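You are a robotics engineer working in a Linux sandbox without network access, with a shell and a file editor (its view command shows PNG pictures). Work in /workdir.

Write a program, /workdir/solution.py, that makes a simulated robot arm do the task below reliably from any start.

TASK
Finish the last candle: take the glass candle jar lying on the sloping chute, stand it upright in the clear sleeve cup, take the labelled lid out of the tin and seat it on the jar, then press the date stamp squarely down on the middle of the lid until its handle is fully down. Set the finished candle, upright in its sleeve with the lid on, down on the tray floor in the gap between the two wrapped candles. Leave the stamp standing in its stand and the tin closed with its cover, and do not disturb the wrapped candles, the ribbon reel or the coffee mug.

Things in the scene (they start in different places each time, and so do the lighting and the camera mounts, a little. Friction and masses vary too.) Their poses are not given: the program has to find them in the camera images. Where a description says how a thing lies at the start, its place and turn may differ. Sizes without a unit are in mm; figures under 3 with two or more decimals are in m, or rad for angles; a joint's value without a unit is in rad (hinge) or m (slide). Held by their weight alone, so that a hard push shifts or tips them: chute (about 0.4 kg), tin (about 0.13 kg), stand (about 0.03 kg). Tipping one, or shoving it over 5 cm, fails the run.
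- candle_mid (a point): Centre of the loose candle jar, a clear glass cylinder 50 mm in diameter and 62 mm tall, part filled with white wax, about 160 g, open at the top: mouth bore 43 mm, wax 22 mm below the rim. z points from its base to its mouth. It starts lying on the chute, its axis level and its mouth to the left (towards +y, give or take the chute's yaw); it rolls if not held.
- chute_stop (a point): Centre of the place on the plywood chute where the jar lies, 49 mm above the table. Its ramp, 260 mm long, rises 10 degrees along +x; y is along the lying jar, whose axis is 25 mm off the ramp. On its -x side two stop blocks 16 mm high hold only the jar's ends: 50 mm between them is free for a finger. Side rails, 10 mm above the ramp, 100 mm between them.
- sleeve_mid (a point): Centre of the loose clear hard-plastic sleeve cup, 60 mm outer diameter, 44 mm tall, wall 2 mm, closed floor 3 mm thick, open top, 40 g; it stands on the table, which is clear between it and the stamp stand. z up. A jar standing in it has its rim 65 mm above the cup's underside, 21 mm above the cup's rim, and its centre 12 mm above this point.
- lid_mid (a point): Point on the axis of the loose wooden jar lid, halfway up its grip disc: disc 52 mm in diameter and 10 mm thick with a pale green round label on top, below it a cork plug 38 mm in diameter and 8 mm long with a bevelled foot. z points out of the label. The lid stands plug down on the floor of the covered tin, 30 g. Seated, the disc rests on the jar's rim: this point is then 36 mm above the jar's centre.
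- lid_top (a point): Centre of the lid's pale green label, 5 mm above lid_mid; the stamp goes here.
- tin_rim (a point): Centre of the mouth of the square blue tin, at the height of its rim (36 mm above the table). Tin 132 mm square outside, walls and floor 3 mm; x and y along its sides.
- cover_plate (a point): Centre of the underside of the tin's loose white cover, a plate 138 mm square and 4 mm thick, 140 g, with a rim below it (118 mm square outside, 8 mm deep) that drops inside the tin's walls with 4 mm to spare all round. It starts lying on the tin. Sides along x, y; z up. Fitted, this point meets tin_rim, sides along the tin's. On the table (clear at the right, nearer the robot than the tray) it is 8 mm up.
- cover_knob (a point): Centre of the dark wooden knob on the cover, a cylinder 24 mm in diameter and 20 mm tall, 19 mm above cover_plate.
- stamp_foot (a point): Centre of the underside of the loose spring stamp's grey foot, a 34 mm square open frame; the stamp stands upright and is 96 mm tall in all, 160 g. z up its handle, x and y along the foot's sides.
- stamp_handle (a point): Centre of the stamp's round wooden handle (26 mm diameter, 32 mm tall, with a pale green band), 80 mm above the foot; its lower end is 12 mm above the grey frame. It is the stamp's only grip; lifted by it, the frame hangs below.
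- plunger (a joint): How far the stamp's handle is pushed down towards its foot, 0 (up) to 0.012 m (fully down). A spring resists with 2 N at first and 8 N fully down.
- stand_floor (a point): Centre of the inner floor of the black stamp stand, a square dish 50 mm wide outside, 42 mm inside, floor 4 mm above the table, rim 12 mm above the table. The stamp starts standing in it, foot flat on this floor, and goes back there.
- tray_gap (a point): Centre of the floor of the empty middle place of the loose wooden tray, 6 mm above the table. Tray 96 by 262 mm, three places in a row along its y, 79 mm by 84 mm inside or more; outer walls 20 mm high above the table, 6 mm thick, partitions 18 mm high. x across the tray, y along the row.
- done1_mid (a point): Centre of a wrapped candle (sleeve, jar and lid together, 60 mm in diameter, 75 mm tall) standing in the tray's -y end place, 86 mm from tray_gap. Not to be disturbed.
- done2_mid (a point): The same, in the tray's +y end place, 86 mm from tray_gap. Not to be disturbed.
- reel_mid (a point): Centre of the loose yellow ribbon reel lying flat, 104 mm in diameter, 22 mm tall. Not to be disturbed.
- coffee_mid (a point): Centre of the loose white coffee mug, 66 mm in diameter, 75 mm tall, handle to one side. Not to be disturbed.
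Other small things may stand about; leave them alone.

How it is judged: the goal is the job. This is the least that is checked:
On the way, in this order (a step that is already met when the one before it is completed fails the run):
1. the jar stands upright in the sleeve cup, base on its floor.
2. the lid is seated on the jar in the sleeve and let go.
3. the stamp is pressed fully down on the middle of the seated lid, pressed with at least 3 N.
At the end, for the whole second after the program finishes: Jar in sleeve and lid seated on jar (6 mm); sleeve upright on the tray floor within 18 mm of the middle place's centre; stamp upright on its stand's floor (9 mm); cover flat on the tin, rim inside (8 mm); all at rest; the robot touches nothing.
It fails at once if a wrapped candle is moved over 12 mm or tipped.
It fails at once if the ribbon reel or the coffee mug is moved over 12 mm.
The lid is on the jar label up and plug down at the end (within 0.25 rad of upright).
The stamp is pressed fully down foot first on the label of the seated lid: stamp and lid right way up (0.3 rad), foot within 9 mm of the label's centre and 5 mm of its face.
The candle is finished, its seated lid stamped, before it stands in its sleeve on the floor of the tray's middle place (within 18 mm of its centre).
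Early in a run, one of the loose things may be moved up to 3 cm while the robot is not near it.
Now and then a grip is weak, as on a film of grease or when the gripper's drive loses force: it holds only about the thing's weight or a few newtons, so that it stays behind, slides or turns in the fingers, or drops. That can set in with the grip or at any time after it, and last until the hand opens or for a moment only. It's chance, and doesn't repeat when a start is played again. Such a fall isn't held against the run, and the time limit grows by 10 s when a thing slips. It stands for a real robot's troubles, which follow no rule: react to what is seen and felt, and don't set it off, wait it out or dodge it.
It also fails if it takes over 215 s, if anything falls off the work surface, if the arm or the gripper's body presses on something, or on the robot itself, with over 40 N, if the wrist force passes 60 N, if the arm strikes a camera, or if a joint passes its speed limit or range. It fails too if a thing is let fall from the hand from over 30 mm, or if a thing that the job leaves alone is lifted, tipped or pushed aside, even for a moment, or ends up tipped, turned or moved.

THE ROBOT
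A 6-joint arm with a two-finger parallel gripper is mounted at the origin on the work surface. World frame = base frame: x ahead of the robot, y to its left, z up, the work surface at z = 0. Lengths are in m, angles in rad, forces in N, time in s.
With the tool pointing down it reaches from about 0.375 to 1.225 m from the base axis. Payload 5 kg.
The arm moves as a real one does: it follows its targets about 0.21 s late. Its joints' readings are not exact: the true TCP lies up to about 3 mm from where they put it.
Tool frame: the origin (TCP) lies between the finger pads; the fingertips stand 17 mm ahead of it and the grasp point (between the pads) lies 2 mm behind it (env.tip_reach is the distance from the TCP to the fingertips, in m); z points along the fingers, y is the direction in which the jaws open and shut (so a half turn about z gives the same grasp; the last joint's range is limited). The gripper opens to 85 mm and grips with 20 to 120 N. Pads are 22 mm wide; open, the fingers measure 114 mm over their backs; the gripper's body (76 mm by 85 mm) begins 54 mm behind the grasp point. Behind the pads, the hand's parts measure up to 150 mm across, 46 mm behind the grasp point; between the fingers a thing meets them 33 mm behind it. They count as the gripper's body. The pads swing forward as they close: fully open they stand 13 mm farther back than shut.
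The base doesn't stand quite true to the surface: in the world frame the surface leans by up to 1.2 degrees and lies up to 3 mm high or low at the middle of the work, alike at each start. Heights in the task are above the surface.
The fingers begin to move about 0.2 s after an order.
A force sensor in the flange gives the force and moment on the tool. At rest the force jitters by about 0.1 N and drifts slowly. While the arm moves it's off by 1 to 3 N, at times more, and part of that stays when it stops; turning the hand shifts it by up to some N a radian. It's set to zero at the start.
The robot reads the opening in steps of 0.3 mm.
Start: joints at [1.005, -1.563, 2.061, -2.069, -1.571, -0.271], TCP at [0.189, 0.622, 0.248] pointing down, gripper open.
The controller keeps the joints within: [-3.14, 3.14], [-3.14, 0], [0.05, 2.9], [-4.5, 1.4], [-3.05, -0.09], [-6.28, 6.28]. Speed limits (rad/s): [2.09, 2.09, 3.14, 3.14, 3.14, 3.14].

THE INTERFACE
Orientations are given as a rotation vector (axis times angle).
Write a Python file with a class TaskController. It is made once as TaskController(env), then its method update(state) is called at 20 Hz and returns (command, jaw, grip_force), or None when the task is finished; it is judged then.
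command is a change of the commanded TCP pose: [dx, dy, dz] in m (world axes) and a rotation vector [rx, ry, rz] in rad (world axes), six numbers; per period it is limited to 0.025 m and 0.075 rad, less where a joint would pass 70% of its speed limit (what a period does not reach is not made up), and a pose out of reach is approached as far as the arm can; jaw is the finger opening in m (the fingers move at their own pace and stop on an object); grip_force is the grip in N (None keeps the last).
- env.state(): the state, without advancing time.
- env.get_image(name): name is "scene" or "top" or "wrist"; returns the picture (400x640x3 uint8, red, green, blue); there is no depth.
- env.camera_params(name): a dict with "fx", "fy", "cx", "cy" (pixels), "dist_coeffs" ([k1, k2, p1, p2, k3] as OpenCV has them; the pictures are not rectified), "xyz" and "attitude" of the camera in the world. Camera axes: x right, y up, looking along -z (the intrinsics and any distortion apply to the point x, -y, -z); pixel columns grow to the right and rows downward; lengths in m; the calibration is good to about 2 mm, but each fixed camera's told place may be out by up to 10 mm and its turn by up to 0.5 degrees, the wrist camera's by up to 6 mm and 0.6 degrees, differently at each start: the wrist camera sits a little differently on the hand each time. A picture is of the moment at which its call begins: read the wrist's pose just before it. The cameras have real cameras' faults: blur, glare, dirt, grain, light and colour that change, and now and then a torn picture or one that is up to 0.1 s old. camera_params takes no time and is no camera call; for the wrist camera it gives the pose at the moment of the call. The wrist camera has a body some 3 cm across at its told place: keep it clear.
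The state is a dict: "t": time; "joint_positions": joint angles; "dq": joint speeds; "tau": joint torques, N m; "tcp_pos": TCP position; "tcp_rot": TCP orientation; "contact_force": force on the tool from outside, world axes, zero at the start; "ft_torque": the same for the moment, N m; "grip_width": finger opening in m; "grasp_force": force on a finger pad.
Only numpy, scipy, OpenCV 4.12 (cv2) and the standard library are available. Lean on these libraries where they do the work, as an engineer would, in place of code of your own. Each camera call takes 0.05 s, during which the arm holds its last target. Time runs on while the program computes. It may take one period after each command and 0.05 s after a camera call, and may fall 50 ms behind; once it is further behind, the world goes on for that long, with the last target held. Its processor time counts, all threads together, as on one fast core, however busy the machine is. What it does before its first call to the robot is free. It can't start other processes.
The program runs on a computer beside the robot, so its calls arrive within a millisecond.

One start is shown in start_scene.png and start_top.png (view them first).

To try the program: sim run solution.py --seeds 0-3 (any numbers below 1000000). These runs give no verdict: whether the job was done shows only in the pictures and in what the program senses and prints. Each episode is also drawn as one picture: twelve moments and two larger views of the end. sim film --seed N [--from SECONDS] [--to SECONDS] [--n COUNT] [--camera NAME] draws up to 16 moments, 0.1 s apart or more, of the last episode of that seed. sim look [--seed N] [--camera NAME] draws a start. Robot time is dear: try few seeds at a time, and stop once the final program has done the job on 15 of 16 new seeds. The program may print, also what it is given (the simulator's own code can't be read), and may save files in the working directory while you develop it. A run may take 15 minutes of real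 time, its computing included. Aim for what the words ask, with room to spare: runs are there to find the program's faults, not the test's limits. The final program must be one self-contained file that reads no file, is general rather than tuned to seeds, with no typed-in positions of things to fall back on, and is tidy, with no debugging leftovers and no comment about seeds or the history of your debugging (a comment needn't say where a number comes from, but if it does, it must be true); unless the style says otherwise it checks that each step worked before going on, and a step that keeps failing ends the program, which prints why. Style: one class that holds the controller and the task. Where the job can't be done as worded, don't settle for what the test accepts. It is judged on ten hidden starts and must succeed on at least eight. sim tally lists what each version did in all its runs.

View /workdir/start_scene.png

View /workdir/start_top.png

```bash
cd /workdir; ls -la; sim --help; sim run --help; sim look --help; sim film --help; nproc; python3 -c "import sys,numpy,scipy,cv2;print(sys.version,numpy.__version__,scipy.__version__)"; pip list 2>/dev/null
```

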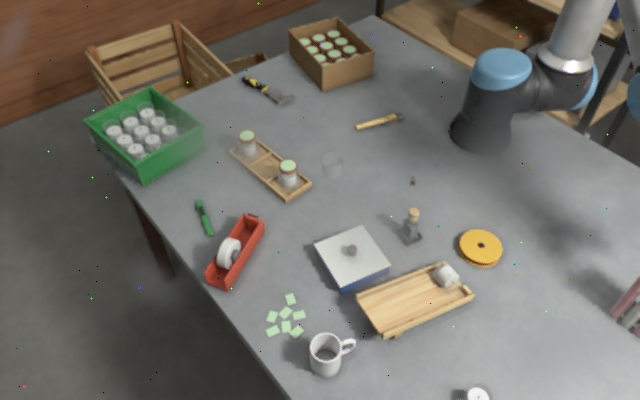

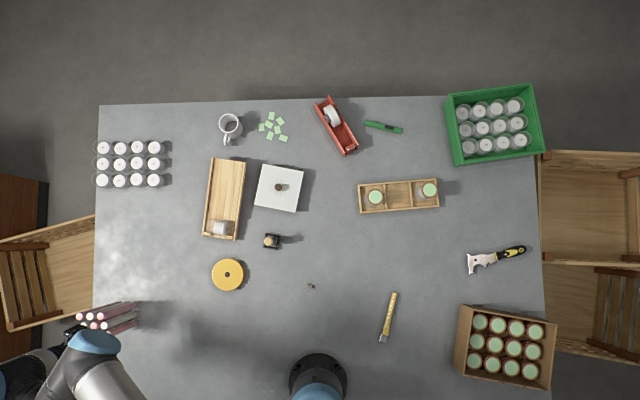

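```text
total 596
drwxr-xr-x  3 agent agent   4096 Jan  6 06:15 .
drwxr-xr-x 23 root  root    4096 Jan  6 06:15 ..
drwxr-xr-x  2 agent agent   4096 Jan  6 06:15 pics
-rw-r--r--  1 agent agent 274344 Jan  1  1970 start_scene.png
-rw-r--r--  1 agent agent 323108 Jan  1  1970 start_top.png
usage: sim [-h] {run,look,film,tally} ...

positional arguments:
  {run,look,film,tally}

options:
  -h, --help            show this help message and exit
usage: sim run [-h] [--seeds SEEDS] [--film] program

positional arguments:
  program

options:
  -h, --help     show this help message and exit
  --seeds SEEDS
  --film
usage: sim look [-h] [--seed SEED] [--camera CAMERA]

options:
  -h, --help       show this help message and exit
  --seed SEED
  --camera CAMERA
usage: sim film [-h] [--seed SEED] [--from START] [--to STOP] [--n N]
                [--camera CAMERA]

options:
  -h, --help       show this help message and exit
  --seed SEED
  --from START
  --to STOP
  --n N
  --camera CAMERA
4
3.13.15 (main, Aug  5 2026, 12:25:43) [GCC 15.3.0] 2.3.5 1.16.1
```

```bash
cd /workdir; for s in 0 1 2 3; do sim look --seed $s; done; sim look --seed 0 --camera wrist; ls pics; sim tally
```

```text
picture: /workdir/pics/look_1.png
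picture: /workdir/pics/look_2.png
picture: /workdir/pics/look_3.png
picture: /workdir/pics/look_4.png
picture: /workdir/pics/look_5.png
look_1.png
look_2.png
look_3.png
look_4.png
look_5.png
no runs yet
```

View /workdir/pics/look_1.png

View /workdir/pics/look_2.png

View /workdir/pics/look_3.png

View /workdir/pics/look_5.png

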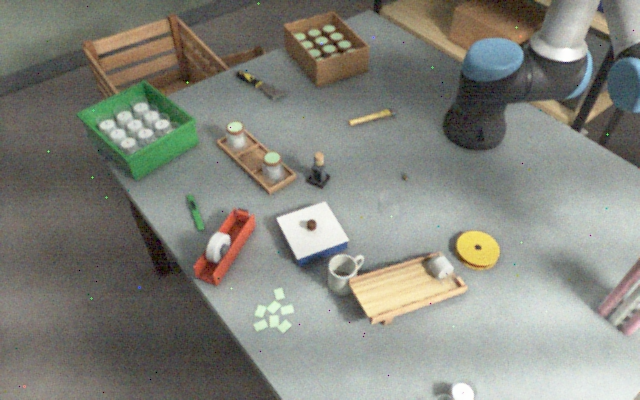

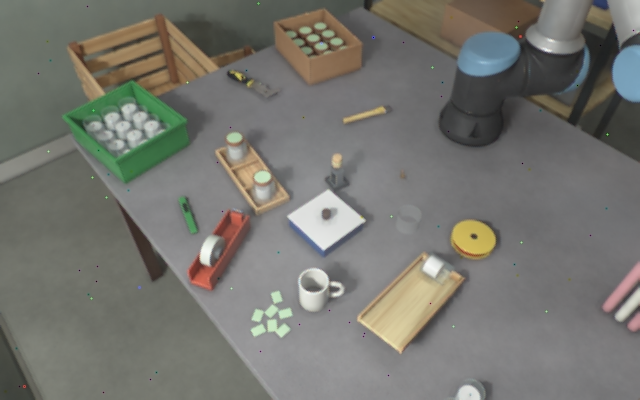

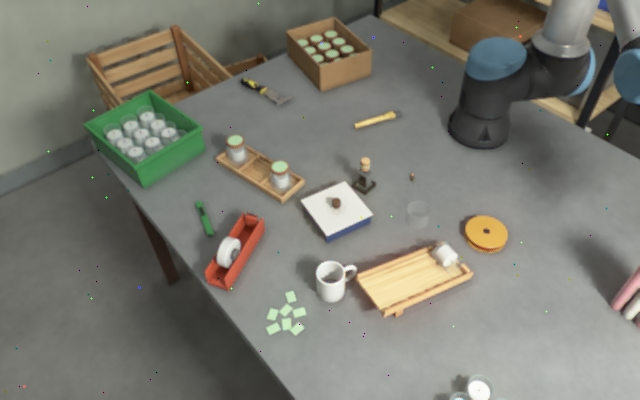

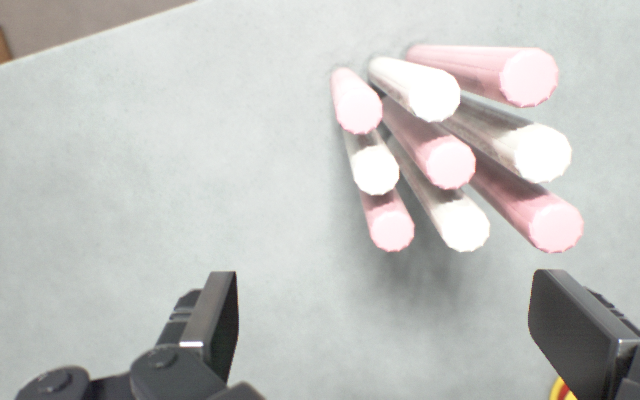

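```bash
cd /workdir; for s in $(seq 0 15); do sim look --seed $s --camera top; done | tail -1
cat > probe.py <<'E'
import numpy as np, cv2
class TaskController:
    def __init__(s, env):
        s.env=env
        print([a for a in dir(env) if not a.startswith('__')], env.tip_reach)
        print(env.state())
        for n in ('scene','top','wrist'): print(n, env.camera_params(n))
    def update(s, st):
        return None
E
sim run probe.py --seeds 0-1
python3 - <<'E'
import cv2,numpy as np
ims=[cv2.imread(f'pics/look_{i}.png')[80:340,150:500] for i in range(6,22)]
cv2.imwrite('m.png',np.vstack([np.hstack(ims[i*4:i*4+4]) for i in range(4)]))
E
```

View /workdir/m.png

```text
picture: /workdir/pics/look_21.png
seed 0: ran (1.3 s)
  peaks (forces smoothed over 0.04 s; joint_speed as a share of its limit): {'wrist_N': 0.02, 'joint_speed': 0.0}
  printed:
    ['IKError', 'camera_params', 'get_image', 'state', 'tip_reach'] 0.017
    {'t': 0.0, 'joint_positions': array([ 1.00499754, -1.5633011 ,  2.06120429, -2.06879918, -1.57079937,
           -0.27100609]), 'dq': array([ 1.10322820e-03, -5.48432957e-04, -2.13291192e-03, -1.08321485e-03,
           -1.66484637e-03,  3.55219278e-05]), 'tau': array([ 5.52038760e-01, -4.18034156e+01, -4.15432058e+01, -4.13365629e+00,
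            3.80039761e-02,  4.79966611e-03]), 'tcp_pos': array([0.18886703, 0.62197225, 0.24834407]), 'tcp_rot': array([-2.52357555e+00, -1.87108632e+00, -1.47829297e-04]), 'contact_force': array([0., 0., 0.]), 'ft_torque': array([-7.57016090e-05, -1.06514582e-03,  6.44317786e-04]), 'grasp_force': 0.0, 'grip_width': 0.08526}
    scene {'fx': 513.8888888888889, 'fy': 513.8888888888889, 'cx': 319.5, 'cy': 199.5, 'dist_coeffs': array([0., 0., 0., 0., 0.]), 'xyz': array([1.11776305, 0.65882996, 1.05466087]), 'attitude': array([0.30275349, 0.88239769, 2.32643224])}
    top {'fx': 393.54, 'fy': 393.06, 'cx': 316.42, 'cy': 202.01, 'dist_coeffs': array([-0.05248,  0.06424,  0.00052,  0.00041, -0.0226 ]), 'xyz': array([ 0.44075218, -0.01946805,  1.31127797]), 'attitude': array([ 0.08875004, -0.1124421 , -1.5777583 ])}
    wrist {'fx': 489.59, 'fy': 489.59, 'cx': 316.41, 'cy': 177.19, 'dist_coeffs': array([0., 0., 0., 0., 0.]), 'xyz': array([0.19234915, 0.6953008 , 0.37521023]), 'attitude': array([-0.27653323,  0.04010523, -0.292727  ])}
seed 1: ran (1.3 s)
  peaks (forces smoothed over 0.04 s; joint_speed as a share of its limit): {'wrist_N': 0.02, 'joint_speed': 0.0}
  printed:
    ['IKError', 'camera_params', 'get_image', 'state', 'tip_reach'] 0.017
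    {'t': 0.0, 'joint_positions': array([ 1.00500038, -1.56329849,  2.06120033, -2.06880201, -1.57079857,
           -0.27099857]), 'dq': array([-0.00035563,  0.00047996, -0.00182176, -0.00029301,  0.00239471,
            0.00187627]), 'tau': array([ 5.54610770e-01, -4.18189685e+01, -4.15373356e+01, -4.13189490e+00,
            5.11103645e-02,  1.11003862e-02]), 'tcp_pos': array([0.18886675, 0.62197553, 0.24834524]), 'tcp_rot': array([-2.52357812e+00, -1.87107907e+00, -1.53516642e-04]), 'contact_force': array([0., 0., 0.]), 'ft_torque': array([0.01234565, 0.00822996, 0.00465198]), 'grasp_force': 0.0, 'grip_width': 0.08526}
    scene {'fx': 513.8888888888889, 'fy': 513.8888888888889, 'cx': 319.5, 'cy': 199.5, 'dist_coeffs': array([0., 0., 0., 0., 0.]), 'xyz': array([1.1227719 , 0.63802863, 1.01278183]), 'attitude': array([0.30559116, 0.87781912, 2.30428611])}
    top {'fx': 393.54, 'fy': 393.06, 'cx': 316.42, 'cy': 202.01, 'dist_coeffs': array([-0.05248,  0.06424,  0.00052,  0.00041, -0.0226 ]), 'xyz': array([ 0.4180952 , -0.00715186,  1.32873989]), 'attitude': array([ 0.10131092, -0.1140447 , -1.58752646])}
    wrist {'fx': 489.59, 'fy': 489.59, 'cx': 316.41, 'cy': 177.19, 'dist_coeffs': array([0., 0., 0., 0., 0.]), 'xyz': array([0.19235637, 0.69529785, 0.37521313]), 'attitude': array([-0.27653323,  0.04010523, -0.292727  ])}
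2 run
```

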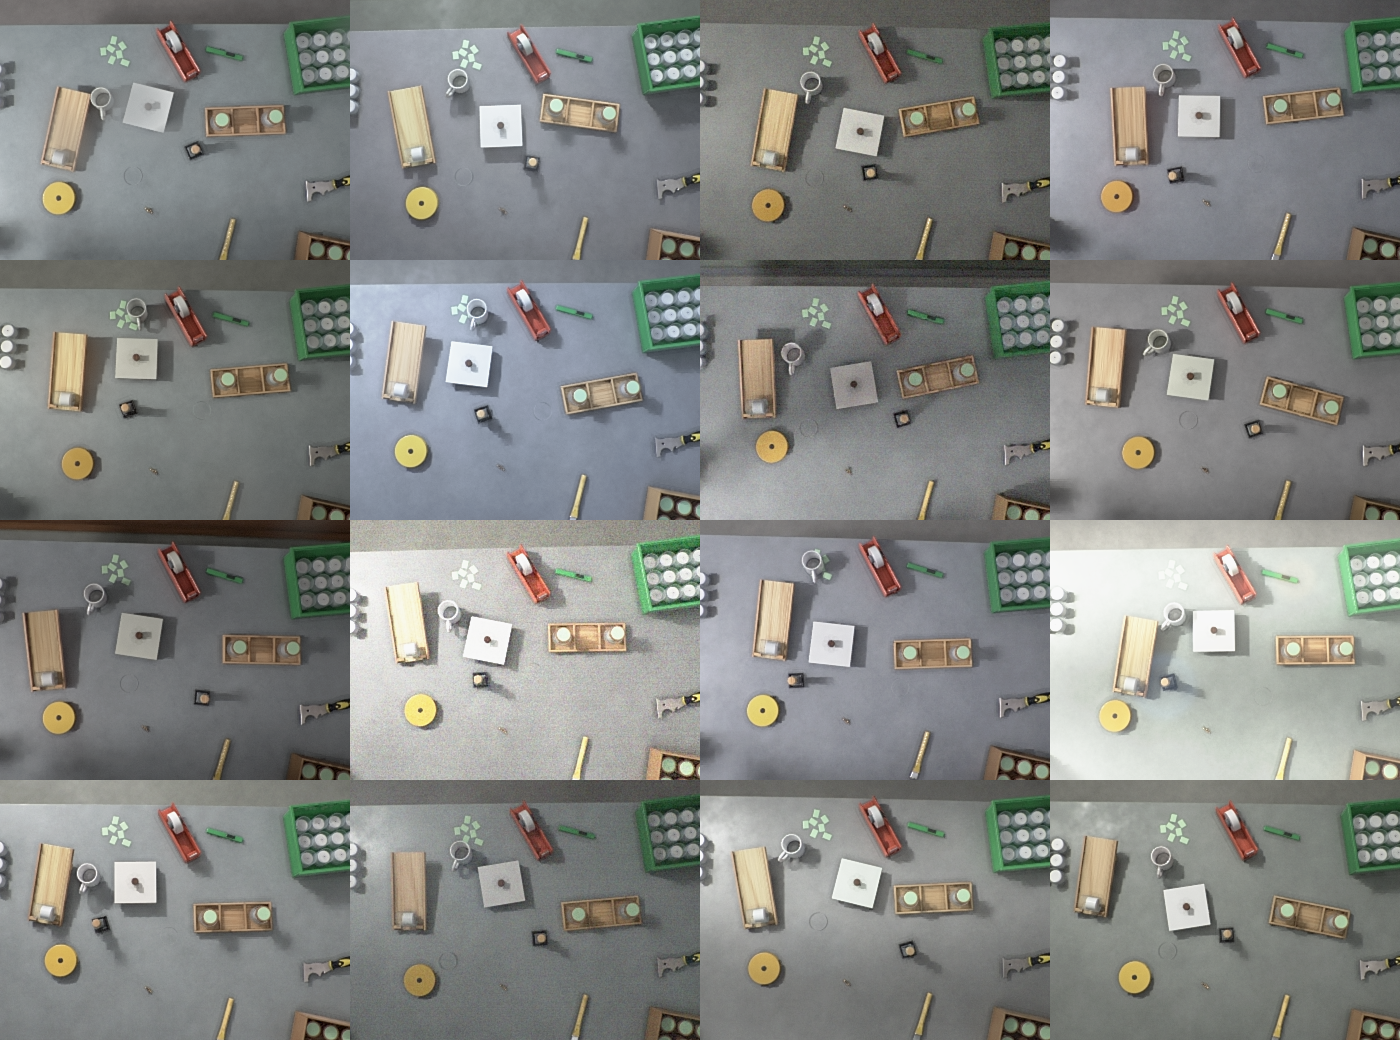

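```bash
cd /workdir; cat > k.py <<'E'
import numpy as np, cv2
from scipy.spatial.transform import Rotation as R
np.set_printoptions(precision=4,suppress=True)
def fk(q,d,a):
    al=[np.pi/2,0,0,np.pi/2,-np.pi/2,0]
    T=np.diag([-1.,-1,1,1])
    for i in range(6):
        c,s=np.cos(q[i]),np.sin(q[i]);ca,sa=np.cos(al[i]),np.sin(al[i])
        T=T@np.array([[c,-s*ca,s*sa,a[i]*c],[s,c*ca,-c*sa,a[i]*s],[0,sa,ca,d[i]],[0,0,0,1]])
    return T
q=[ 1.00499754, -1.5633011 ,  2.06120429, -2.06879918, -1.57079937,-0.27100609]
print(fk(q,[.1807,0,0,.17415,.11985,.11655],[0,-.6127,-.57155,0,0,0]))
print(fk(q,[.1273,0,0,.163941,.1157,.0922],[0,-.612,-.5723,0,0,0]))
Rt=R.from_rotvec([-2.52357555e+00, -1.87108632e+00, -1.47829297e-04]).as_matrix();print(Rt)
Rc=R.from_rotvec([-0.27653323,  0.04010523, -0.292727  ]).as_matrix()
print(Rt.T@Rc, Rt.T@(np.array([0.19234915, 0.6953008 , 0.37521023])-[0.18886703, 0.62197225, 0.24834407]))
K=np.array([[393.54,0,316.42],[0,393.06,202.01],[0,0,1]]);D=np.array([-0.05248,  0.06424,  0.00052,  0.00041, -0.0226 ])
Rc=R.from_rotvec([ 0.08875004, -0.1124421 , -1.5777583 ]).as_matrix()@np.diag([1,-1,-1]);c=np.array([ 0.44075218, -0.01946805,  1.31127797])
xs,ys=np.meshgrid(np.arange(1.0,0,-.001),np.arange(.7,-.7,-.001),indexing='ij')
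P=(np.stack([xs,ys,0*xs],-1).reshape(-1,3)-c)@Rc
uv=cv2.projectPoints(P,np.zeros(3),np.zeros(3),K,D)[0].reshape(*xs.shape,2).astype('f4')
im=cv2.remap(cv2.imread('pics/look_6.png'),uv,None,1)
for i in range(0,1000,100): cv2.line(im,(0,i),(1400,i),(0,255,255));cv2.putText(im,'%.1f'%(1-i/1000),(0,i+12),0,.5,(0,0,255))
for i in range(0,1400,100): cv2.line(im,(i,0),(i,1000),(0,255,255));cv2.putText(im,'%.1f'%(.7-i/1000),(i,990),0,.5,(0,0,255))
cv2.imwrite('m.png',im)
E
python3 k.py
```

View /workdir/m.png

```text
[[ 0.9569 -0.2905  0.0001  0.1889]
 [-0.2905 -0.9569  0.0001  0.6223]
 [ 0.     -0.0001 -1.      0.4039]
 [ 0.      0.      0.      1.    ]]
[[ 0.9569 -0.2905  0.0001  0.1957]
 [-0.2905 -0.9569  0.0001  0.6139]
 [ 0.     -0.0001 -1.      0.3738]
 [ 0.      0.      0.      1.    ]]
[[ 0.2905  0.9569  0.0001]
 [ 0.9569 -0.2905  0.0001]
 [ 0.0001  0.     -1.    ]]
[[ 0.0003  0.9615  0.2749]
 [ 1.     -0.     -0.0009]
 [-0.0009  0.2749 -0.9615]] [ 0.0712 -0.018  -0.1269]
```

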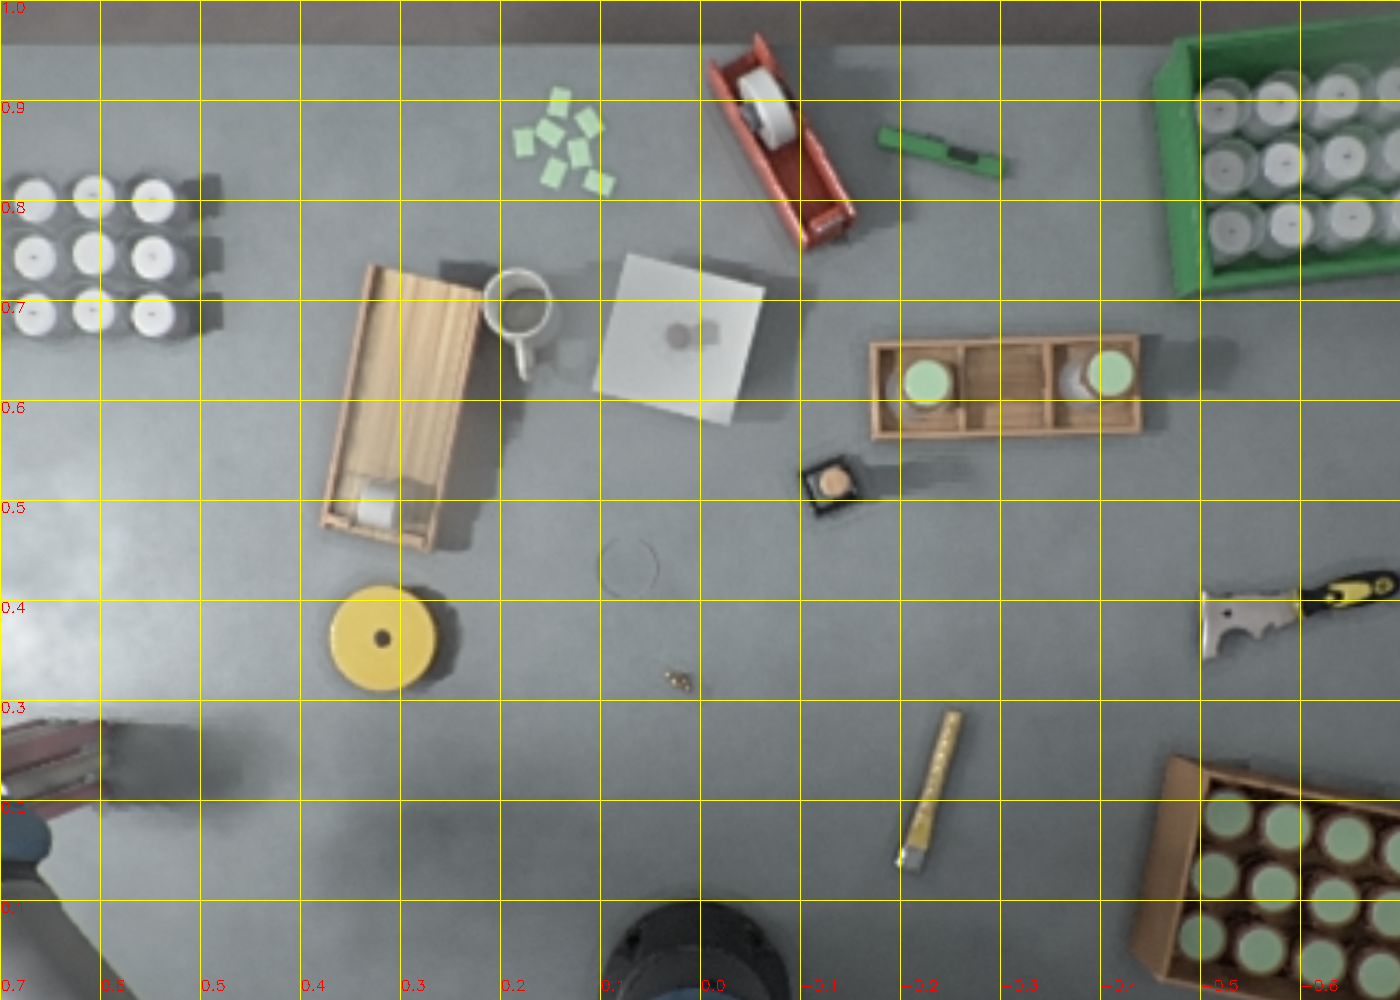

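```bash
cd /workdir; mkdir -p data; cat > collect.py <<'E'
import numpy as np, cv2, pickle
from scipy.spatial.transform import Rotation as R
def down(psi): return R.from_euler('z',psi)*R.from_euler('x',np.pi)
class TaskController:
    def __init__(s, env):
        s.env=env; st=env.state(); s.st=st
        s.p=st['tcp_pos'].copy(); s.r=R.from_rotvec(st['tcp_rot']); s.jaw=.085; s.shots=[]; s.log=[]
        s.g=s.run(); s.id='%d'%(env.camera_params('top')['xyz'][0]*1e6); print(s.id)
    def update(s, st):
        s.st=st; s.log.append((st,s.p.copy(),s.r.as_rotvec(),s.jaw))
        try: p,r=next(s.g)
        except StopIteration:
            pickle.dump((s.shots,s.log),open('/workdir/data/s%s.pkl'%s.id,'wb')); return None
        c=np.r_[p-s.p,(r*s.r.inv()).as_rotvec()]; s.p=np.array(p);s.r=r
        return c,s.jaw,40
    def move(s,p,r,v=.3,w=1.):
        p=np.array(p);p0=s.p.copy();r0=s.r;dr=(r*r0.inv()).as_rotvec()
        T=max(np.linalg.norm(p-p0)/v,np.linalg.norm(dr)/w)*1.5+.15;n=int(T/.05)+1
        for i in range(1,n+1):
            u=i/n;u=u*u*(3-2*u)
            yield p0+u*(p-p0),R.from_rotvec(u*dr)*r0
    def wait(s,n):
        for i in range(n): yield s.p,s.r
    def shot(s,name,n=3):
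        st=s.env.state();c=s.env.camera_params(name)
        s.shots.append((name,st,c,[s.env.get_image(name) for i in range(n)]))
    def run(s):
        s.shot('top',5);s.shot('scene',5)
        yield from s.move(s.p+[0,0,.08],s.r)
        for p,psi in [((.58,.3,.28),0),((.56,.08,.28),0),((.56,-.15,.28),0),((.5,-.1,.2),1.57),((.5,.1,.2),1.57),((.5,.3,.16),1.57)]:
            yield from s.move(p,down(psi),.4,1.3); yield from s.wait(10); s.shot('wrist')
        if TOUCH:
            s.jaw=0
            yield from s.move((.4,-.3,.16),down(0)); yield from s.move((.4,-.3,.035),down(0)); yield from s.wait(10); s.shot('wrist')
            yield from s.wait(1)
            f0=s.st['contact_force'][2]
            while s.st['contact_force'][2]-f0<3: yield s.p-[0,0,.0004],s.r
            yield s.st['tcp_pos']*[0,0,1]+s.p*[1,1,0],s.r
            yield from s.wait(15)
            yield from s.move(s.p+[0,0,.05],s.r)
TOUCH=True
E
sim run collect.py --seeds 0; python3 - <<'E'
import pickle,glob,numpy as np,cv2
np.set_printoptions(precision=4,suppress=True,linewidth=200)
from scipy.spatial.transform import Rotation as R
sh,log=pickle.load(open(glob.glob('data/*.pkl')[0],'rb'))
for i,(st,p,r,j) in enumerate(log):
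    if i<75 or i>len(log)-110: print('%.2f'%st['t'],p,(st['tcp_pos']-p)*1000,'%.4f'%(R.from_rotvec(st['tcp_rot'])*R.from_rotvec(r).inv()).magnitude(),st['contact_force'].round(1),st['grip_width'])
ims=[np.median(s[3],0).astype('u1')[...,::-1] for s in sh[2:8]]
cv2.imwrite('m.png',np.vstack([np.hstack(ims[i*2:i*2+2]) for i in range(3)]))
E
```

View /workdir/m.png

```text
seed 0: ran (22.85 s)
  peaks (forces smoothed over 0.04 s; joint_speed as a share of its limit): {'wrist_N': 53.49, 'joint_speed': 0.36}
  printed:
    440752
seed 0 drawn, picture: /workdir/pics/film_3_0.png
1 run
0.00 [0.1889 0.622  0.2483] [0. 0. 0.] 0.0000 [0. 0. 0.] 0.08526
0.55 [0.1889 0.622  0.2499] [-0.0018  0.0015 -1.5727] 0.0000 [-0.1 -0.2 -0.1] 0.08526
0.60 [0.1889 0.622  0.2543] [-0.0107 -0.0158 -5.8318] 0.0001 [-0.  -0.2 -0.2] 0.08526
0.65 [0.1889 0.622  0.2608] [ -0.0451  -0.078  -11.8272] 0.0003 [ 0.1  0.2 -0.5] 0.08526
0.70 [0.1889 0.622  0.2691] [ -0.0732  -0.1301 -18.4012] 0.0005 [-0.6  0.  -1.3] 0.08526
0.75 [0.1889 0.622  0.2784] [ -0.0869  -0.1566 -24.5987] 0.0008 [-0.4  0.1 -1.2] 0.084966
0.80 [0.1889 0.622  0.2883] [ -0.0696  -0.1382 -29.7334] 0.0009 [-0.5  0.5 -1.5] 0.084966
0.85 [0.1889 0.622  0.2983] [ -0.0303  -0.07   -33.3581] 0.0008 [ 0.2 -0.5 -1.1] 0.084966
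0.90 [0.1889 0.622  0.3076] [  0.0287   0.0239 -35.2009] 0.0007 [-0.3  0.  -1.4] 0.084966
0.95 [0.1889 0.622  0.3158] [  0.0882   0.1317 -35.0908] 0.0005 [-0.5 -0.6 -1.1] 0.084966
1.00 [0.1889 0.622  0.3224] [  0.1496   0.234  -32.9072] 0.0003 [-0.   0.3 -1.1] 0.084966
1.05 [0.1889 0.622  0.3268] [  0.1977   0.3137 -28.5963] 0.0000 [-0.2  0.1 -0.4] 0.084966
1.10 [0.1889 0.622  0.3283] [  0.2248   0.3673 -22.1191] 0.0003 [-0.1  0.1 -0.2] 0.084966
1.15 [0.1895 0.6214 0.3283] [ -0.4153   0.9331 -15.1224] 0.0022 [0.2 0.1 0.1] 0.084966
1.20 [0.1914 0.6199 0.328 ] [-2.2617  2.4568 -9.5628] 0.0082 [0.4 0.9 0.1] 0.084966
1.25 [0.1946 0.6173 0.3276] [-5.1543  4.7523 -5.5242] 0.0175 [-0.5  0.1  0.4] 0.084966
1.30 [0.1988 0.6138 0.3271] [-8.6881  7.5416 -2.7188] 0.0288 [-1.1  0.3  0.4] 0.084966
1.35 [0.2042 0.6094 0.3265] [-12.5546  10.618   -0.7576] 0.0413 [-1.   0.5 -0.2] 0.084966
1.40 [0.2105 0.6041 0.3257] [-16.541   13.8286   0.6422] 0.0542 [-0.8  1.8 -0.7] 0.084966
1.45 [0.2178 0.5981 0.3248] [-20.4866  17.0665   1.6997] 0.0670 [-0.8  0.4 -0.1] 0.084966
1.50 [0.226  0.5914 0.3238] [-24.3182  20.2288   2.5202] 0.0796 [-0.7  1.6 -0.2] 0.084966
1.55 [0.2351 0.584  0.3226] [-27.978   23.2741   3.1842] 0.0916 [-0.7  1.1 -0.1] 0.084966
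1.60 [0.2448 0.5759 0.3214] [-31.4228  26.1819   3.7567] 0.1030 [-0.2  1.7 -0.3] 0.084966
1.65 [0.2553 0.5673 0.3201] [-34.6394  28.9231   4.2471] 0.1137 [0.5 1.5 0. ] 0.084966
1.70 [0.2664 0.5581 0.3188] [-37.612   31.4796   4.6772] 0.1237 [-0.1  0.3 -0.2] 0.084966
1.75 [0.2781 0.5485 0.3173] [-40.381   33.8042   4.9798] 0.1329 [ 0.5  1.1 -0.9] 0.084966
1.80 [0.2903 0.5385 0.3158] [-42.8409  36.0065   5.3758] 0.1413 [ 0.4  0.3 -0.3] 0.084966
1.85 [0.3029 0.5281 0.3142] [-45.0662  37.9894   5.7017] 0.1488 [ 1.7 -0.  -0.5] 0.084966
1.90 [0.3159 0.5174 0.3126] [-47.054   39.7623   5.9657] 0.1556 [ 1.8 -0.4 -0.1] 0.084966
1.95 [0.3292 0.5064 0.311 ] [-48.7916  41.328    6.1997] 0.1615 [ 2.8  0.1 -0.6] 0.084966
2.00 [0.3428 0.4952 0.3093] [-50.2877  42.6881   6.3937] 0.1666 [ 1.8 -0.4 -0.2] 0.084966
2.05 [0.3566 0.4839 0.3076] [-51.5096  43.8747   6.6226] 0.1709 [ 3.5 -0.7 -0. ] 0.084966
2.10 [0.3705 0.4725 0.3059] [-52.5494  44.7923   6.6987] 0.1744 [ 2.4 -0.9  0.3] 0.084966
2.15 [0.3844 0.461  0.3042] [-53.3269  45.5165   6.778 ] 0.1770 [ 2.5 -0.4 -0.5] 0.084966
2.20 [0.3984 0.4495 0.3024] [-53.8599  46.0363   6.8339] 0.1788 [ 2.1 -1.3 -0.1] 0.084966
2.25 [0.4123 0.4381 0.3007] [-54.1427  46.3432   6.8654] 0.1798 [ 3.9 -1.8  0.6] 0.084966
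2.30 [0.4261 0.4267 0.299 ] [-54.1861  46.4341   6.8671] 0.1799 [ 3.9 -0.9  0.3] 0.084966
2.35 [0.4396 0.4155 0.2973] [-53.9859  46.3096   6.84  ] 0.1793 [ 4.6 -2.6 -0.7] 0.084966
2.40 [0.453  0.4046 0.2957] [-53.5427  45.9693   6.7785] 0.1778 [ 4.8 -2.5 -0.9] 0.084966
2.45 [0.466  0.3939 0.2941] [-52.8531  45.4088   6.6925] 0.1754 [ 4.8 -2.1 -0.5] 0.084966
2.50 [0.4786 0.3835 0.2925] [-51.9163  44.6288   6.5769] 0.1723 [ 4.9 -3.4 -0.5] 0.084966
2.55 [0.4908 0.3734 0.291 ] [-50.7335  43.6239   6.4306] 0.1683 [ 5.7 -3.8 -0.3] 0.084966
2.60 [0.5025 0.3638 0.2896] [-49.2925  42.4045   6.1811] 0.1635 [ 5.4 -4.8 -0.6] 0.084966
2.65 [0.5136 0.3547 0.2882] [-47.6177  40.955    6.0129] 0.1579 [ 6.2 -4.5 -0.4] 0.084966
2.70 [0.524  0.3461 0.2869] [-45.6921  39.2869   5.7967] 0.1514 [ 6.1 -4.1 -1.2] 0.084966
2.75 [0.5338 0.338  0.2857] [-43.5113  37.395    5.5306] 0.1442 [ 6.7 -4.5 -0.9] 0.084966
2.80 [0.5428 0.3306 0.2846] [-41.0798  35.2853   5.2281] 0.1360 [ 7.2 -5.7 -1.1] 0.084966
2.85 [0.551  0.3238 0.2836] [-38.4006  32.9595   4.8882] 0.1271 [ 6.9 -6.7  0.2] 0.084966
2.90 [0.5583 0.3178 0.2827] [-35.462   30.4152   4.5213] 0.1174 [ 7.4 -6.6  0.1] 0.084966
2.95 [0.5647 0.3126 0.2819] [-32.2734  27.6536   4.113 ] 0.1068 [ 7.3 -6.3  0.4] 0.084966
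3.00 [0.57   0.3082 0.2812] [-28.8286  24.6787   3.6703] 0.0954 [ 6.8 -7.9 -0.2] 0.084966
3.05 [0.5743 0.3047 0.2807] [-25.1297  21.4964   3.1971] 0.0832 [ 7.7 -7.6  0. ] 0.084966
3.10 [0.5774 0.3021 0.2803] [-21.1785  18.1007   2.7005] 0.0701 [ 7.7 -6.5  0.1] 0.084966
3.15 [0.5793 0.3005 0.2801] [-16.9706  14.5024   2.2037] 0.0562 [ 7.5 -7.5 -0.8] 0.084966
3.20 [0.58 0.3  0.28] [-12.5011  10.7036   1.591 ] 0.0415 [ 6.9 -7.9 -0.3] 0.084966
3.25 [0.58 0.3  0.28] [-8.4509  7.2567  1.0543] 0.0282 [ 7.6 -8.   0.2] 0.084966
3.30 [0.58 0.3  0.28] [-5.4837  4.7202  0.6599] 0.0184 [ 7.2 -7.8 -0.7] 0.084966
3.35 [0.58 0.3  0.28] [-3.4708  2.9883  0.4012] 0.0117 [ 6.9 -8.1  0. ] 0.084966
3.40 [0.58 0.3  0.28] [-2.1628  1.8617  0.2339] 0.0074 [ 6.6 -7.7 -0. ] 0.084966
3.45 [0.58 0.3  0.28] [-1.3397  1.1492  0.1348] 0.0046 [ 6.5 -7.5 -0.1] 0.084966
3.50 [0.58 0.3  0.28] [-0.8222  0.7018  0.0758] 0.0028 [ 6.5 -7.  -0.1] 0.084966
3.55 [0.58 0.3  0.28] [-0.5037  0.4317  0.0463] 0.0017 [ 6.4 -7.2 -0.1] 0.084966
3.60 [0.58 0.3  0.28] [-0.306   0.2637  0.0276] 0.0011 [ 6.1 -7.1 -0.3] 0.084966
3.65 [0.58 0.3  0.28] [-0.1874  0.1629  0.0157] 0.0007 [ 6.3 -7.2 -0.3] 0.084966
3.70 [0.58 0.3  0.28] [-0.1147  0.0986  0.0108] 0.0004 [ 6.3 -7.2 -0.4] 0.084966
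3.90 [0.5799 0.2984 0.28  ] [0.1279 1.6119 0.0034] 0.0001 [ 6.4 -7.5 -0.5] 0.084966
3.95 [0.5794 0.2938 0.28  ] [0.5404 6.0491 0.0053] 0.0001 [ 6.4 -6.9 -0.4] 0.084966
4.00 [0.5788 0.2866 0.28  ] [ 1.1389 12.5654  0.0032] 0.0001 [ 6.1 -6.2 -0.4] 0.084966
4.05 [0.5779 0.2771 0.28  ] [ 1.8459 20.2119  0.0044] 0.0001 [ 6.9 -6.  -0.4] 0.084966
4.10 [0.5769 0.2656 0.28  ] [ 2.5929 28.1697  0.0056] 0.0002 [ 7.2 -6.4 -0.3] 0.084966
4.15 [0.5757 0.2525 0.28  ] [ 3.3443 35.8519  0.0135] 0.0003 [ 7.2 -5.9 -0.3] 0.084966
4.20 [0.5744 0.238  0.28  ] [ 4.0062 42.8608 -0.0378] 0.0004 [ 7.5 -6.3  0.3] 0.084966
4.25 [0.573  0.2226 0.28  ] [ 4.6994 48.9684  0.0179] 0.0004 [ 7.7 -6.7  0.3] 0.084966
4.30 [0.5715 0.2064 0.28  ] [ 5.323  54.0007  0.0872] 0.0004 [ 7.6 -6.5 -0.4] 0.084966
4.35 [0.57 0.19 0.28] [ 5.814  57.8645  0.1234] 0.0004 [ 7.2 -7.4 -1.1] 0.084966
16.00 [ 0.4017 -0.2896  0.16  ] [ 4.2898 23.4549  0.0713] 0.0614 [ 6.9 -6.9  0.5] 0.0
16.05 [ 0.4011 -0.2933  0.16  ] [ 3.783  20.7266  0.0675] 0.0543 [ 6.8 -7.4 -0.1] 0.0
16.10 [ 0.4006 -0.2962  0.16  ] [ 3.2572 17.8885  0.059 ] 0.0469 [ 7.4 -7.1 -0.1] 0.0
16.15 [ 0.4003 -0.2983  0.16  ] [ 2.718  14.9402  0.0526] 0.0392 [ 7.3 -7.4 -0.8] 0.0
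16.20 [ 0.4001 -0.2996  0.16  ] [ 2.1657 11.88    0.0471] 0.0312 [ 7.1 -7.9 -0.4] 0.0
16.25 [ 0.4  -0.3   0.16] [1.6003 8.7148 0.0502] 0.0229 [ 7.1 -8.   0.2] 0.0
16.30 [ 0.4    -0.3     0.1586] [1.0946 5.8765 1.4773] 0.0155 [ 7.1 -8.1 -0.4] 0.0
16.35 [ 0.4    -0.3     0.1546] [0.7296 3.7986 5.3215] 0.0101 [ 6.5 -7.9  0.4] 0.0
16.40 [ 0.4    -0.3     0.1485] [ 0.5065  2.3473 10.922 ] 0.0065 [ 6.4 -7.9  0.4] 0.0
16.45 [ 0.4    -0.3     0.1405] [ 0.3919  1.3668 17.2953] 0.0041 [ 7.1 -7.7  0.6] 0.0
16.50 [ 0.4   -0.3    0.131] [ 0.3453  0.7058 23.8086] 0.0026 [ 7.5 -7.3  1. ] 0.0
16.55 [ 0.4    -0.3     0.1204] [ 0.3382  0.2655 29.7892] 0.0018 [ 6.9 -7.1  1.2] 0.0
16.60 [ 0.4    -0.3     0.1092] [ 0.3139  0.0169 34.8205] 0.0013 [ 6.8 -7.6  1.3] 0.0
16.65 [ 0.4    -0.3     0.0975] [ 0.3734 -0.2545 38.8492] 0.0011 [ 7.1 -7.6  1.1] 0.0
16.70 [ 0.4    -0.3     0.0858] [ 0.4247 -0.4393 41.6058] 0.0009 [ 6.4 -7.   0.8] 0.0
16.75 [ 0.4    -0.3     0.0746] [ 0.4654 -0.5734 43.0226] 0.0007 [ 6.7 -7.5  0.8] 0.0
16.80 [ 0.4   -0.3    0.064] [ 0.4894 -0.663  43.0626] 0.0006 [ 7.5 -7.5  0.5] 0.0
16.85 [ 0.4    -0.3     0.0545] [ 0.4981 -0.7066 41.6998] 0.0004 [ 7.1 -7.7  0.9] 0.0
16.90 [ 0.4    -0.3     0.0465] [ 0.4809 -0.7022 38.9214] 0.0002 [ 8.1 -7.7 -0. ] 0.0
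16.95 [ 0.4    -0.3     0.0404] [ 0.4382 -0.6622 34.7243] 0.0000 [ 6.9 -8.5 -0.5] 0.0
17.00 [ 0.4    -0.3     0.0364] [ 0.3644 -0.567  29.0861] 0.0002 [ 7.1 -8.1 -0.2] 0.0
17.05 [ 0.4   -0.3    0.035] [ 0.2674 -0.4384 22.0087] 0.0005 [ 7.5 -7.8 -0. ] 0.0
17.10 [ 0.4   -0.3    0.035] [ 0.1515 -0.2752 15.0073] 0.0007 [ 7.6 -7.6 -0.6] 0.0
17.15 [ 0.4   -0.3    0.035] [ 0.0885 -0.1925  9.7929] 0.0007 [ 6.6 -7.5 -0.6] 0.0
17.20 [ 0.4   -0.3    0.035] [-0.0136 -0.0329  6.1475] 0.0009 [ 7.2 -7.9 -0.9] 0.0
17.25 [ 0.4   -0.3    0.035] [-0.0432  0.0225  3.8364] 0.0007 [ 6.5 -7.8 -0.3] 0.0
17.30 [ 0.4   -0.3    0.035] [-0.0457  0.0362  2.3653] 0.0006 [ 6.9 -7.9 -0.3] 0.0
17.35 [ 0.4   -0.3    0.035] [-0.0436  0.0413  1.4347] 0.0004 [ 7.2 -8.  -0.3] 0.0
17.40 [ 0.4   -0.3    0.035] [-0.0349  0.0364  0.8669] 0.0003 [ 6.9 -8.2  0. ] 0.0
17.45 [ 0.4   -0.3    0.035] [-0.0212  0.0238  0.528 ] 0.0002 [ 6.9 -8.3  0.1] 0.0
17.50 [ 0.4   -0.3    0.035] [-0.0132  0.0179  0.3192] 0.0001 [ 6.8 -8.6 -0. ] 0.0
17.55 [ 0.4   -0.3    0.035] [-0.0071  0.0118  0.1952] 0.0001 [ 7.  -8.4 -0.3] 0.0
17.75 [ 0.4   -0.3    0.035] [-0.0018  0.0058  0.025 ] 0.0000 [ 6.7 -8.3 -0.4] 0.0
17.80 [ 0.4    -0.3     0.0346] [-0.0007  0.0018  0.4145] 0.0000 [ 6.7 -8.  -0.2] 0.0
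17.85 [ 0.4    -0.3     0.0342] [0.0008 0.0028 0.7782] 0.0000 [ 6.7 -8.2 -0.6] 0.0
17.90 [ 0.4    -0.3     0.0338] [ 0.0092 -0.0052  1.0673] 0.0000 [ 6.8 -8.1 -0.2] 0.0
17.95 [ 0.4    -0.3     0.0334] [ 0.0087 -0.0054  1.2621] 0.0000 [ 6.8 -8.1 -0.1] 0.0
18.00 [ 0.4   -0.3    0.033] [ 0.0096 -0.0081  1.3903] 0.0000 [ 7.  -8.   0.2] 0.0
18.05 [ 0.4    -0.3     0.0326] [ 0.0081 -0.0049  1.4707] 0.0000 [ 7.2 -8.2  0.2] 0.0
18.10 [ 0.4    -0.3     0.0322] [ 0.0082 -0.0042  1.5201] 0.0000 [ 7.2 -8.2  0.2] 0.0
18.15 [ 0.4    -0.3     0.0318] [0.002  0.001  1.5472] 0.0000 [ 7.3 -8.   0.2] 0.0
18.20 [ 0.4    -0.3     0.0314] [ 0.0016 -0.0021  1.5683] 0.0000 [ 7.  -8.1 -0.2] 0.0
18.25 [ 0.4   -0.3    0.031] [ 0.004  -0.0034  1.5814] 0.0000 [ 6.7 -8.2  0.1] 0.0
18.30 [ 0.4    -0.3     0.0306] [0.0032 0.001  1.5873] 0.0000 [ 7.6 -8.2  0.1] 0.0
18.35 [ 0.4    -0.3     0.0302] [0.0004 0.0045 1.5885] 0.0000 [ 7.2 -8.3 -0. ] 0.0
18.40 [ 0.4    -0.3     0.0298] [ 0.0033 -0.0012  1.595 ] 0.0000 [ 7.3 -8.2  0.1] 0.0
18.45 [ 0.4    -0.3     0.0294] [-0.0007  0.0027  1.5916] 0.0000 [ 6.9 -8.3  0.4] 0.0
18.50 [ 0.4   -0.3    0.029] [0.0013 0.0018 1.5943] 0.0000 [ 7.1 -8.3  0.5] 0.0
18.55 [ 0.4    -0.3     0.0286] [0.0012 0.0009 1.5954] 0.0000 [ 7.2 -7.9  0.6] 0.0
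18.60 [ 0.4    -0.3     0.0282] [-0.0005  0.0062  1.5933] 0.0000 [ 6.9 -8.   0.6] 0.0
18.65 [ 0.4    -0.3     0.0278] [-0.0011  0.0009  1.5947] 0.0000 [ 7.1 -7.7  0.1] 0.0
18.70 [ 0.4    -0.3     0.0274] [0.0032 0.0009 1.5989] 0.0000 [ 7.2 -7.9  0.2] 0.0
18.75 [ 0.4   -0.3    0.027] [ 0.0026 -0.0021  1.5977] 0.0000 [ 6.9 -7.9  0.1] 0.0
18.80 [ 0.4    -0.3     0.0266] [0.0002 0.0009 1.5959] 0.0000 [ 6.9 -7.6 -0. ] 0.0
18.85 [ 0.4    -0.3     0.0262] [0.0036 0.002  1.5978] 0.0000 [ 7.1 -7.8  0.2] 0.0
18.90 [ 0.4    -0.3     0.0258] [0.0025 0.0024 1.5962] 0.0000 [ 7.4 -8.  -0. ] 0.0
18.95 [ 0.4    -0.3     0.0254] [0.0015 0.0032 1.5954] 0.0000 [ 7.5 -8.  -0. ] 0.0
19.00 [ 0.4   -0.3    0.025] [-0.0007  0.0011  1.5964] 0.0000 [ 7.1 -8.4  0.2] 0.0
19.05 [ 0.4    -0.3     0.0246] [0.0017 0.0012 1.5966] 0.0000 [ 7.7 -8.2  0.2] 0.0
19.10 [ 0.4    -0.3     0.0242] [0.0017 0.0007 1.5964] 0.0000 [ 7.6 -8.   0.3] 0.0
19.15 [ 0.4    -0.3     0.0238] [0.     0.0006 1.5965] 0.0000 [ 7.6 -8.   0.2] 0.0
19.20 [ 0.4    -0.3     0.0234] [0.0017 0.0024 1.5958] 0.0000 [ 7.3 -7.8  0.3] 0.0
19.25 [ 0.4   -0.3    0.023] [-0.0001  0.002   1.5945] 0.0000 [ 7.2 -7.5  0.3] 0.0
19.30 [ 0.4    -0.3     0.0226] [0.003  0.0039 1.5964] 0.0000 [ 6.9 -7.6  0.1] 0.0
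19.35 [ 0.4    -0.3     0.0222] [-0.0009  0.0024  1.5948] 0.0000 [ 6.9 -7.7 -0.2] 0.0
19.40 [ 0.4    -0.3     0.0218] [0.0013 0.0001 1.5962] 0.0000 [ 6.8 -8.1 -0.2] 0.0
19.45 [ 0.4    -0.3     0.0214] [-0.0001  0.0014  1.5959] 0.0000 [ 6.9 -7.6  0.1] 0.0
19.50 [ 0.4   -0.3    0.021] [ 0.002  -0.001   1.5963] 0.0000 [ 7.1 -7.6  0.1] 0.0
19.55 [ 0.4    -0.3     0.0206] [ 0.003  -0.0002  1.5987] 0.0000 [ 7.3 -7.5 -0. ] 0.0
19.60 [ 0.4    -0.3     0.0202] [0.0016 0.0023 1.5975] 0.0000 [ 7.6 -7.3  0.3] 0.0
19.65 [ 0.4    -0.3     0.0198] [0.0037 0.0008 1.5972] 0.0000 [ 7.4 -7.2  0.6] 0.0
19.70 [ 0.4    -0.3     0.0194] [0.0003 0.0048 1.5936] 0.0000 [ 7.4 -7.5  0.3] 0.0
19.75 [ 0.4   -0.3    0.019] [0.0003 0.0039 1.5941] 0.0000 [ 7.1 -7.5  0.5] 0.0
19.80 [ 0.4    -0.3     0.0186] [0.0025 0.0031 1.5965] 0.0000 [ 7.3 -7.2  0.6] 0.0
19.85 [ 0.4    -0.3     0.0182] [-0.0001  0.0064  1.5931] 0.0000 [ 7.  -7.6  0.3] 0.0
19.90 [ 0.4    -0.3     0.0178] [0.0013 0.0015 1.5973] 0.0000 [ 6.9 -7.5  0.5] 0.0
19.95 [ 0.4    -0.3     0.0174] [0.0015 0.0025 1.5974] 0.0000 [ 7.  -7.7  0.6] 0.0
20.00 [ 0.4   -0.3    0.017] [0.002  0.0006 1.5985] 0.0000 [ 7.2 -7.3  0.6] 0.0
20.05 [ 0.4    -0.3     0.0166] [ 0.0018 -0.0001  1.5982] 0.0000 [ 7.  -7.4  0.3] 0.0
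20.10 [ 0.4    -0.3     0.0162] [0.0018 0.0052 1.5955] 0.0000 [ 7.1 -7.4  0.6] 0.0
20.15 [ 0.4    -0.3     0.0158] [0.0007 0.0029 1.595 ] 0.0000 [ 7.4 -7.5  0.7] 0.0
20.20 [ 0.4    -0.3     0.0154] [0.0038 0.0023 1.596 ] 0.0000 [ 7.3 -7.5  0.6] 0.0
20.25 [ 0.4   -0.3    0.015] [ 0.0031 -0.      1.5987] 0.0000 [ 7.1 -7.4  0.3] 0.0
20.30 [ 0.4    -0.3     0.0146] [ 0.0302 -0.0721  1.6584] 0.0002 [ 1.7 -2.4 17.9] -0.0
20.35 [ 0.4    -0.3     0.0163] [ 0.0597 -0.1878 -0.167 ] 0.0007 [-7.5  8.4 47.2] -0.0
20.40 [ 0.4    -0.3     0.0163] [ 0.0763 -0.2306 -0.1853] 0.0010 [-10.   11.3  53.5] 0.0
20.45 [ 0.4    -0.3     0.0163] [ 0.062  -0.1706 -0.0901] 0.0010 [-4.8  5.4 36.5] 0.0
20.50 [ 0.4    -0.3     0.0163] [ 0.0474 -0.1202 -0.0193] 0.0008 [-0.6  0.7 23.6] 0.0
20.55 [ 0.4    -0.3     0.0163] [ 0.0393 -0.0893  0.0253] 0.0007 [ 1.7 -2.1 16.3] -0.0
20.60 [ 0.4    -0.3     0.0163] [ 0.0361 -0.0794  0.0549] 0.0005 [ 3.4 -3.7 12. ] -0.0
20.65 [ 0.4    -0.3     0.0163] [ 0.0345 -0.0731  0.0723] 0.0004 [ 4.2 -4.4  9.8] -0.0
20.70 [ 0.4    -0.3     0.0163] [ 0.0309 -0.0679  0.0845] 0.0004 [ 4.7 -4.9  8.4] -0.0
20.75 [ 0.4    -0.3     0.0163] [ 0.0306 -0.0661  0.0916] 0.0003 [ 5.1 -5.4  7.7] -0.0
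20.80 [ 0.4    -0.3     0.0163] [ 0.0279 -0.063   0.0952] 0.0003 [ 5.2 -5.5  7.2] -0.0
20.85 [ 0.4    -0.3     0.0163] [ 0.0287 -0.0624  0.0974] 0.0003 [ 5.1 -5.6  7.1] -0.0
20.90 [ 0.4    -0.3     0.0163] [ 0.0271 -0.0618  0.1005] 0.0003 [ 5.4 -5.6  6.7] -0.0
20.95 [ 0.4    -0.3     0.0163] [ 0.0277 -0.0632  0.1015] 0.0003 [ 5.4 -5.5  6.8] -0.0
21.00 [ 0.4    -0.3     0.0163] [ 0.0262 -0.0562  0.0974] 0.0002 [ 5.2 -5.7  6.7] -0.0
21.05 [ 0.4    -0.3     0.0163] [ 0.0253 -0.059   0.1016] 0.0002 [ 5.4 -5.7  6.6] -0.0
21.10 [ 0.4    -0.3     0.0163] [ 0.026  -0.0603  0.1025] 0.0002 [ 5.2 -5.6  6.7] -0.0
21.15 [ 0.4   -0.3    0.018] [ 0.0294 -0.0623 -1.6091] 0.0002 [ 5.5 -5.5  6.4] -0.0
21.20 [ 0.4    -0.3     0.0226] [ 0.0056 -0.0217 -6.1111] 0.0001 [ 7.  -7.   1.3] -0.0
21.25 [ 0.4    -0.3     0.0292] [ -0.0473   0.0588 -12.1448] 0.0002 [ 7.6 -7.8 -0.5] 0.0
21.30 [ 0.4    -0.3     0.0371] [ -0.0977   0.1161 -18.2565] 0.0005 [ 6.7 -6.8 -1.4] 0.0
21.35 [ 0.4    -0.3     0.0454] [ -0.1182   0.1338 -23.3085] 0.0007 [ 7.1 -7.9 -0.8] 0.0
21.40 [ 0.4    -0.3     0.0533] [ -0.0928   0.0957 -26.4928] 0.0008 [ 7.5 -7.  -1.4] 0.0
21.45 [ 0.4    -0.3     0.0599] [ -0.0304   0.0077 -27.2669] 0.0007 [ 6.7 -7.4 -1.3] 0.0
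21.50 [ 0.4    -0.3     0.0645] [  0.0527  -0.1063 -25.2893] 0.0005 [ 7.3 -7.5 -1.1] 0.0
21.55 [ 0.4    -0.3     0.0663] [  0.1327  -0.2108 -20.3428] 0.0002 [ 6.6 -7.1 -0.2] 0.0
```

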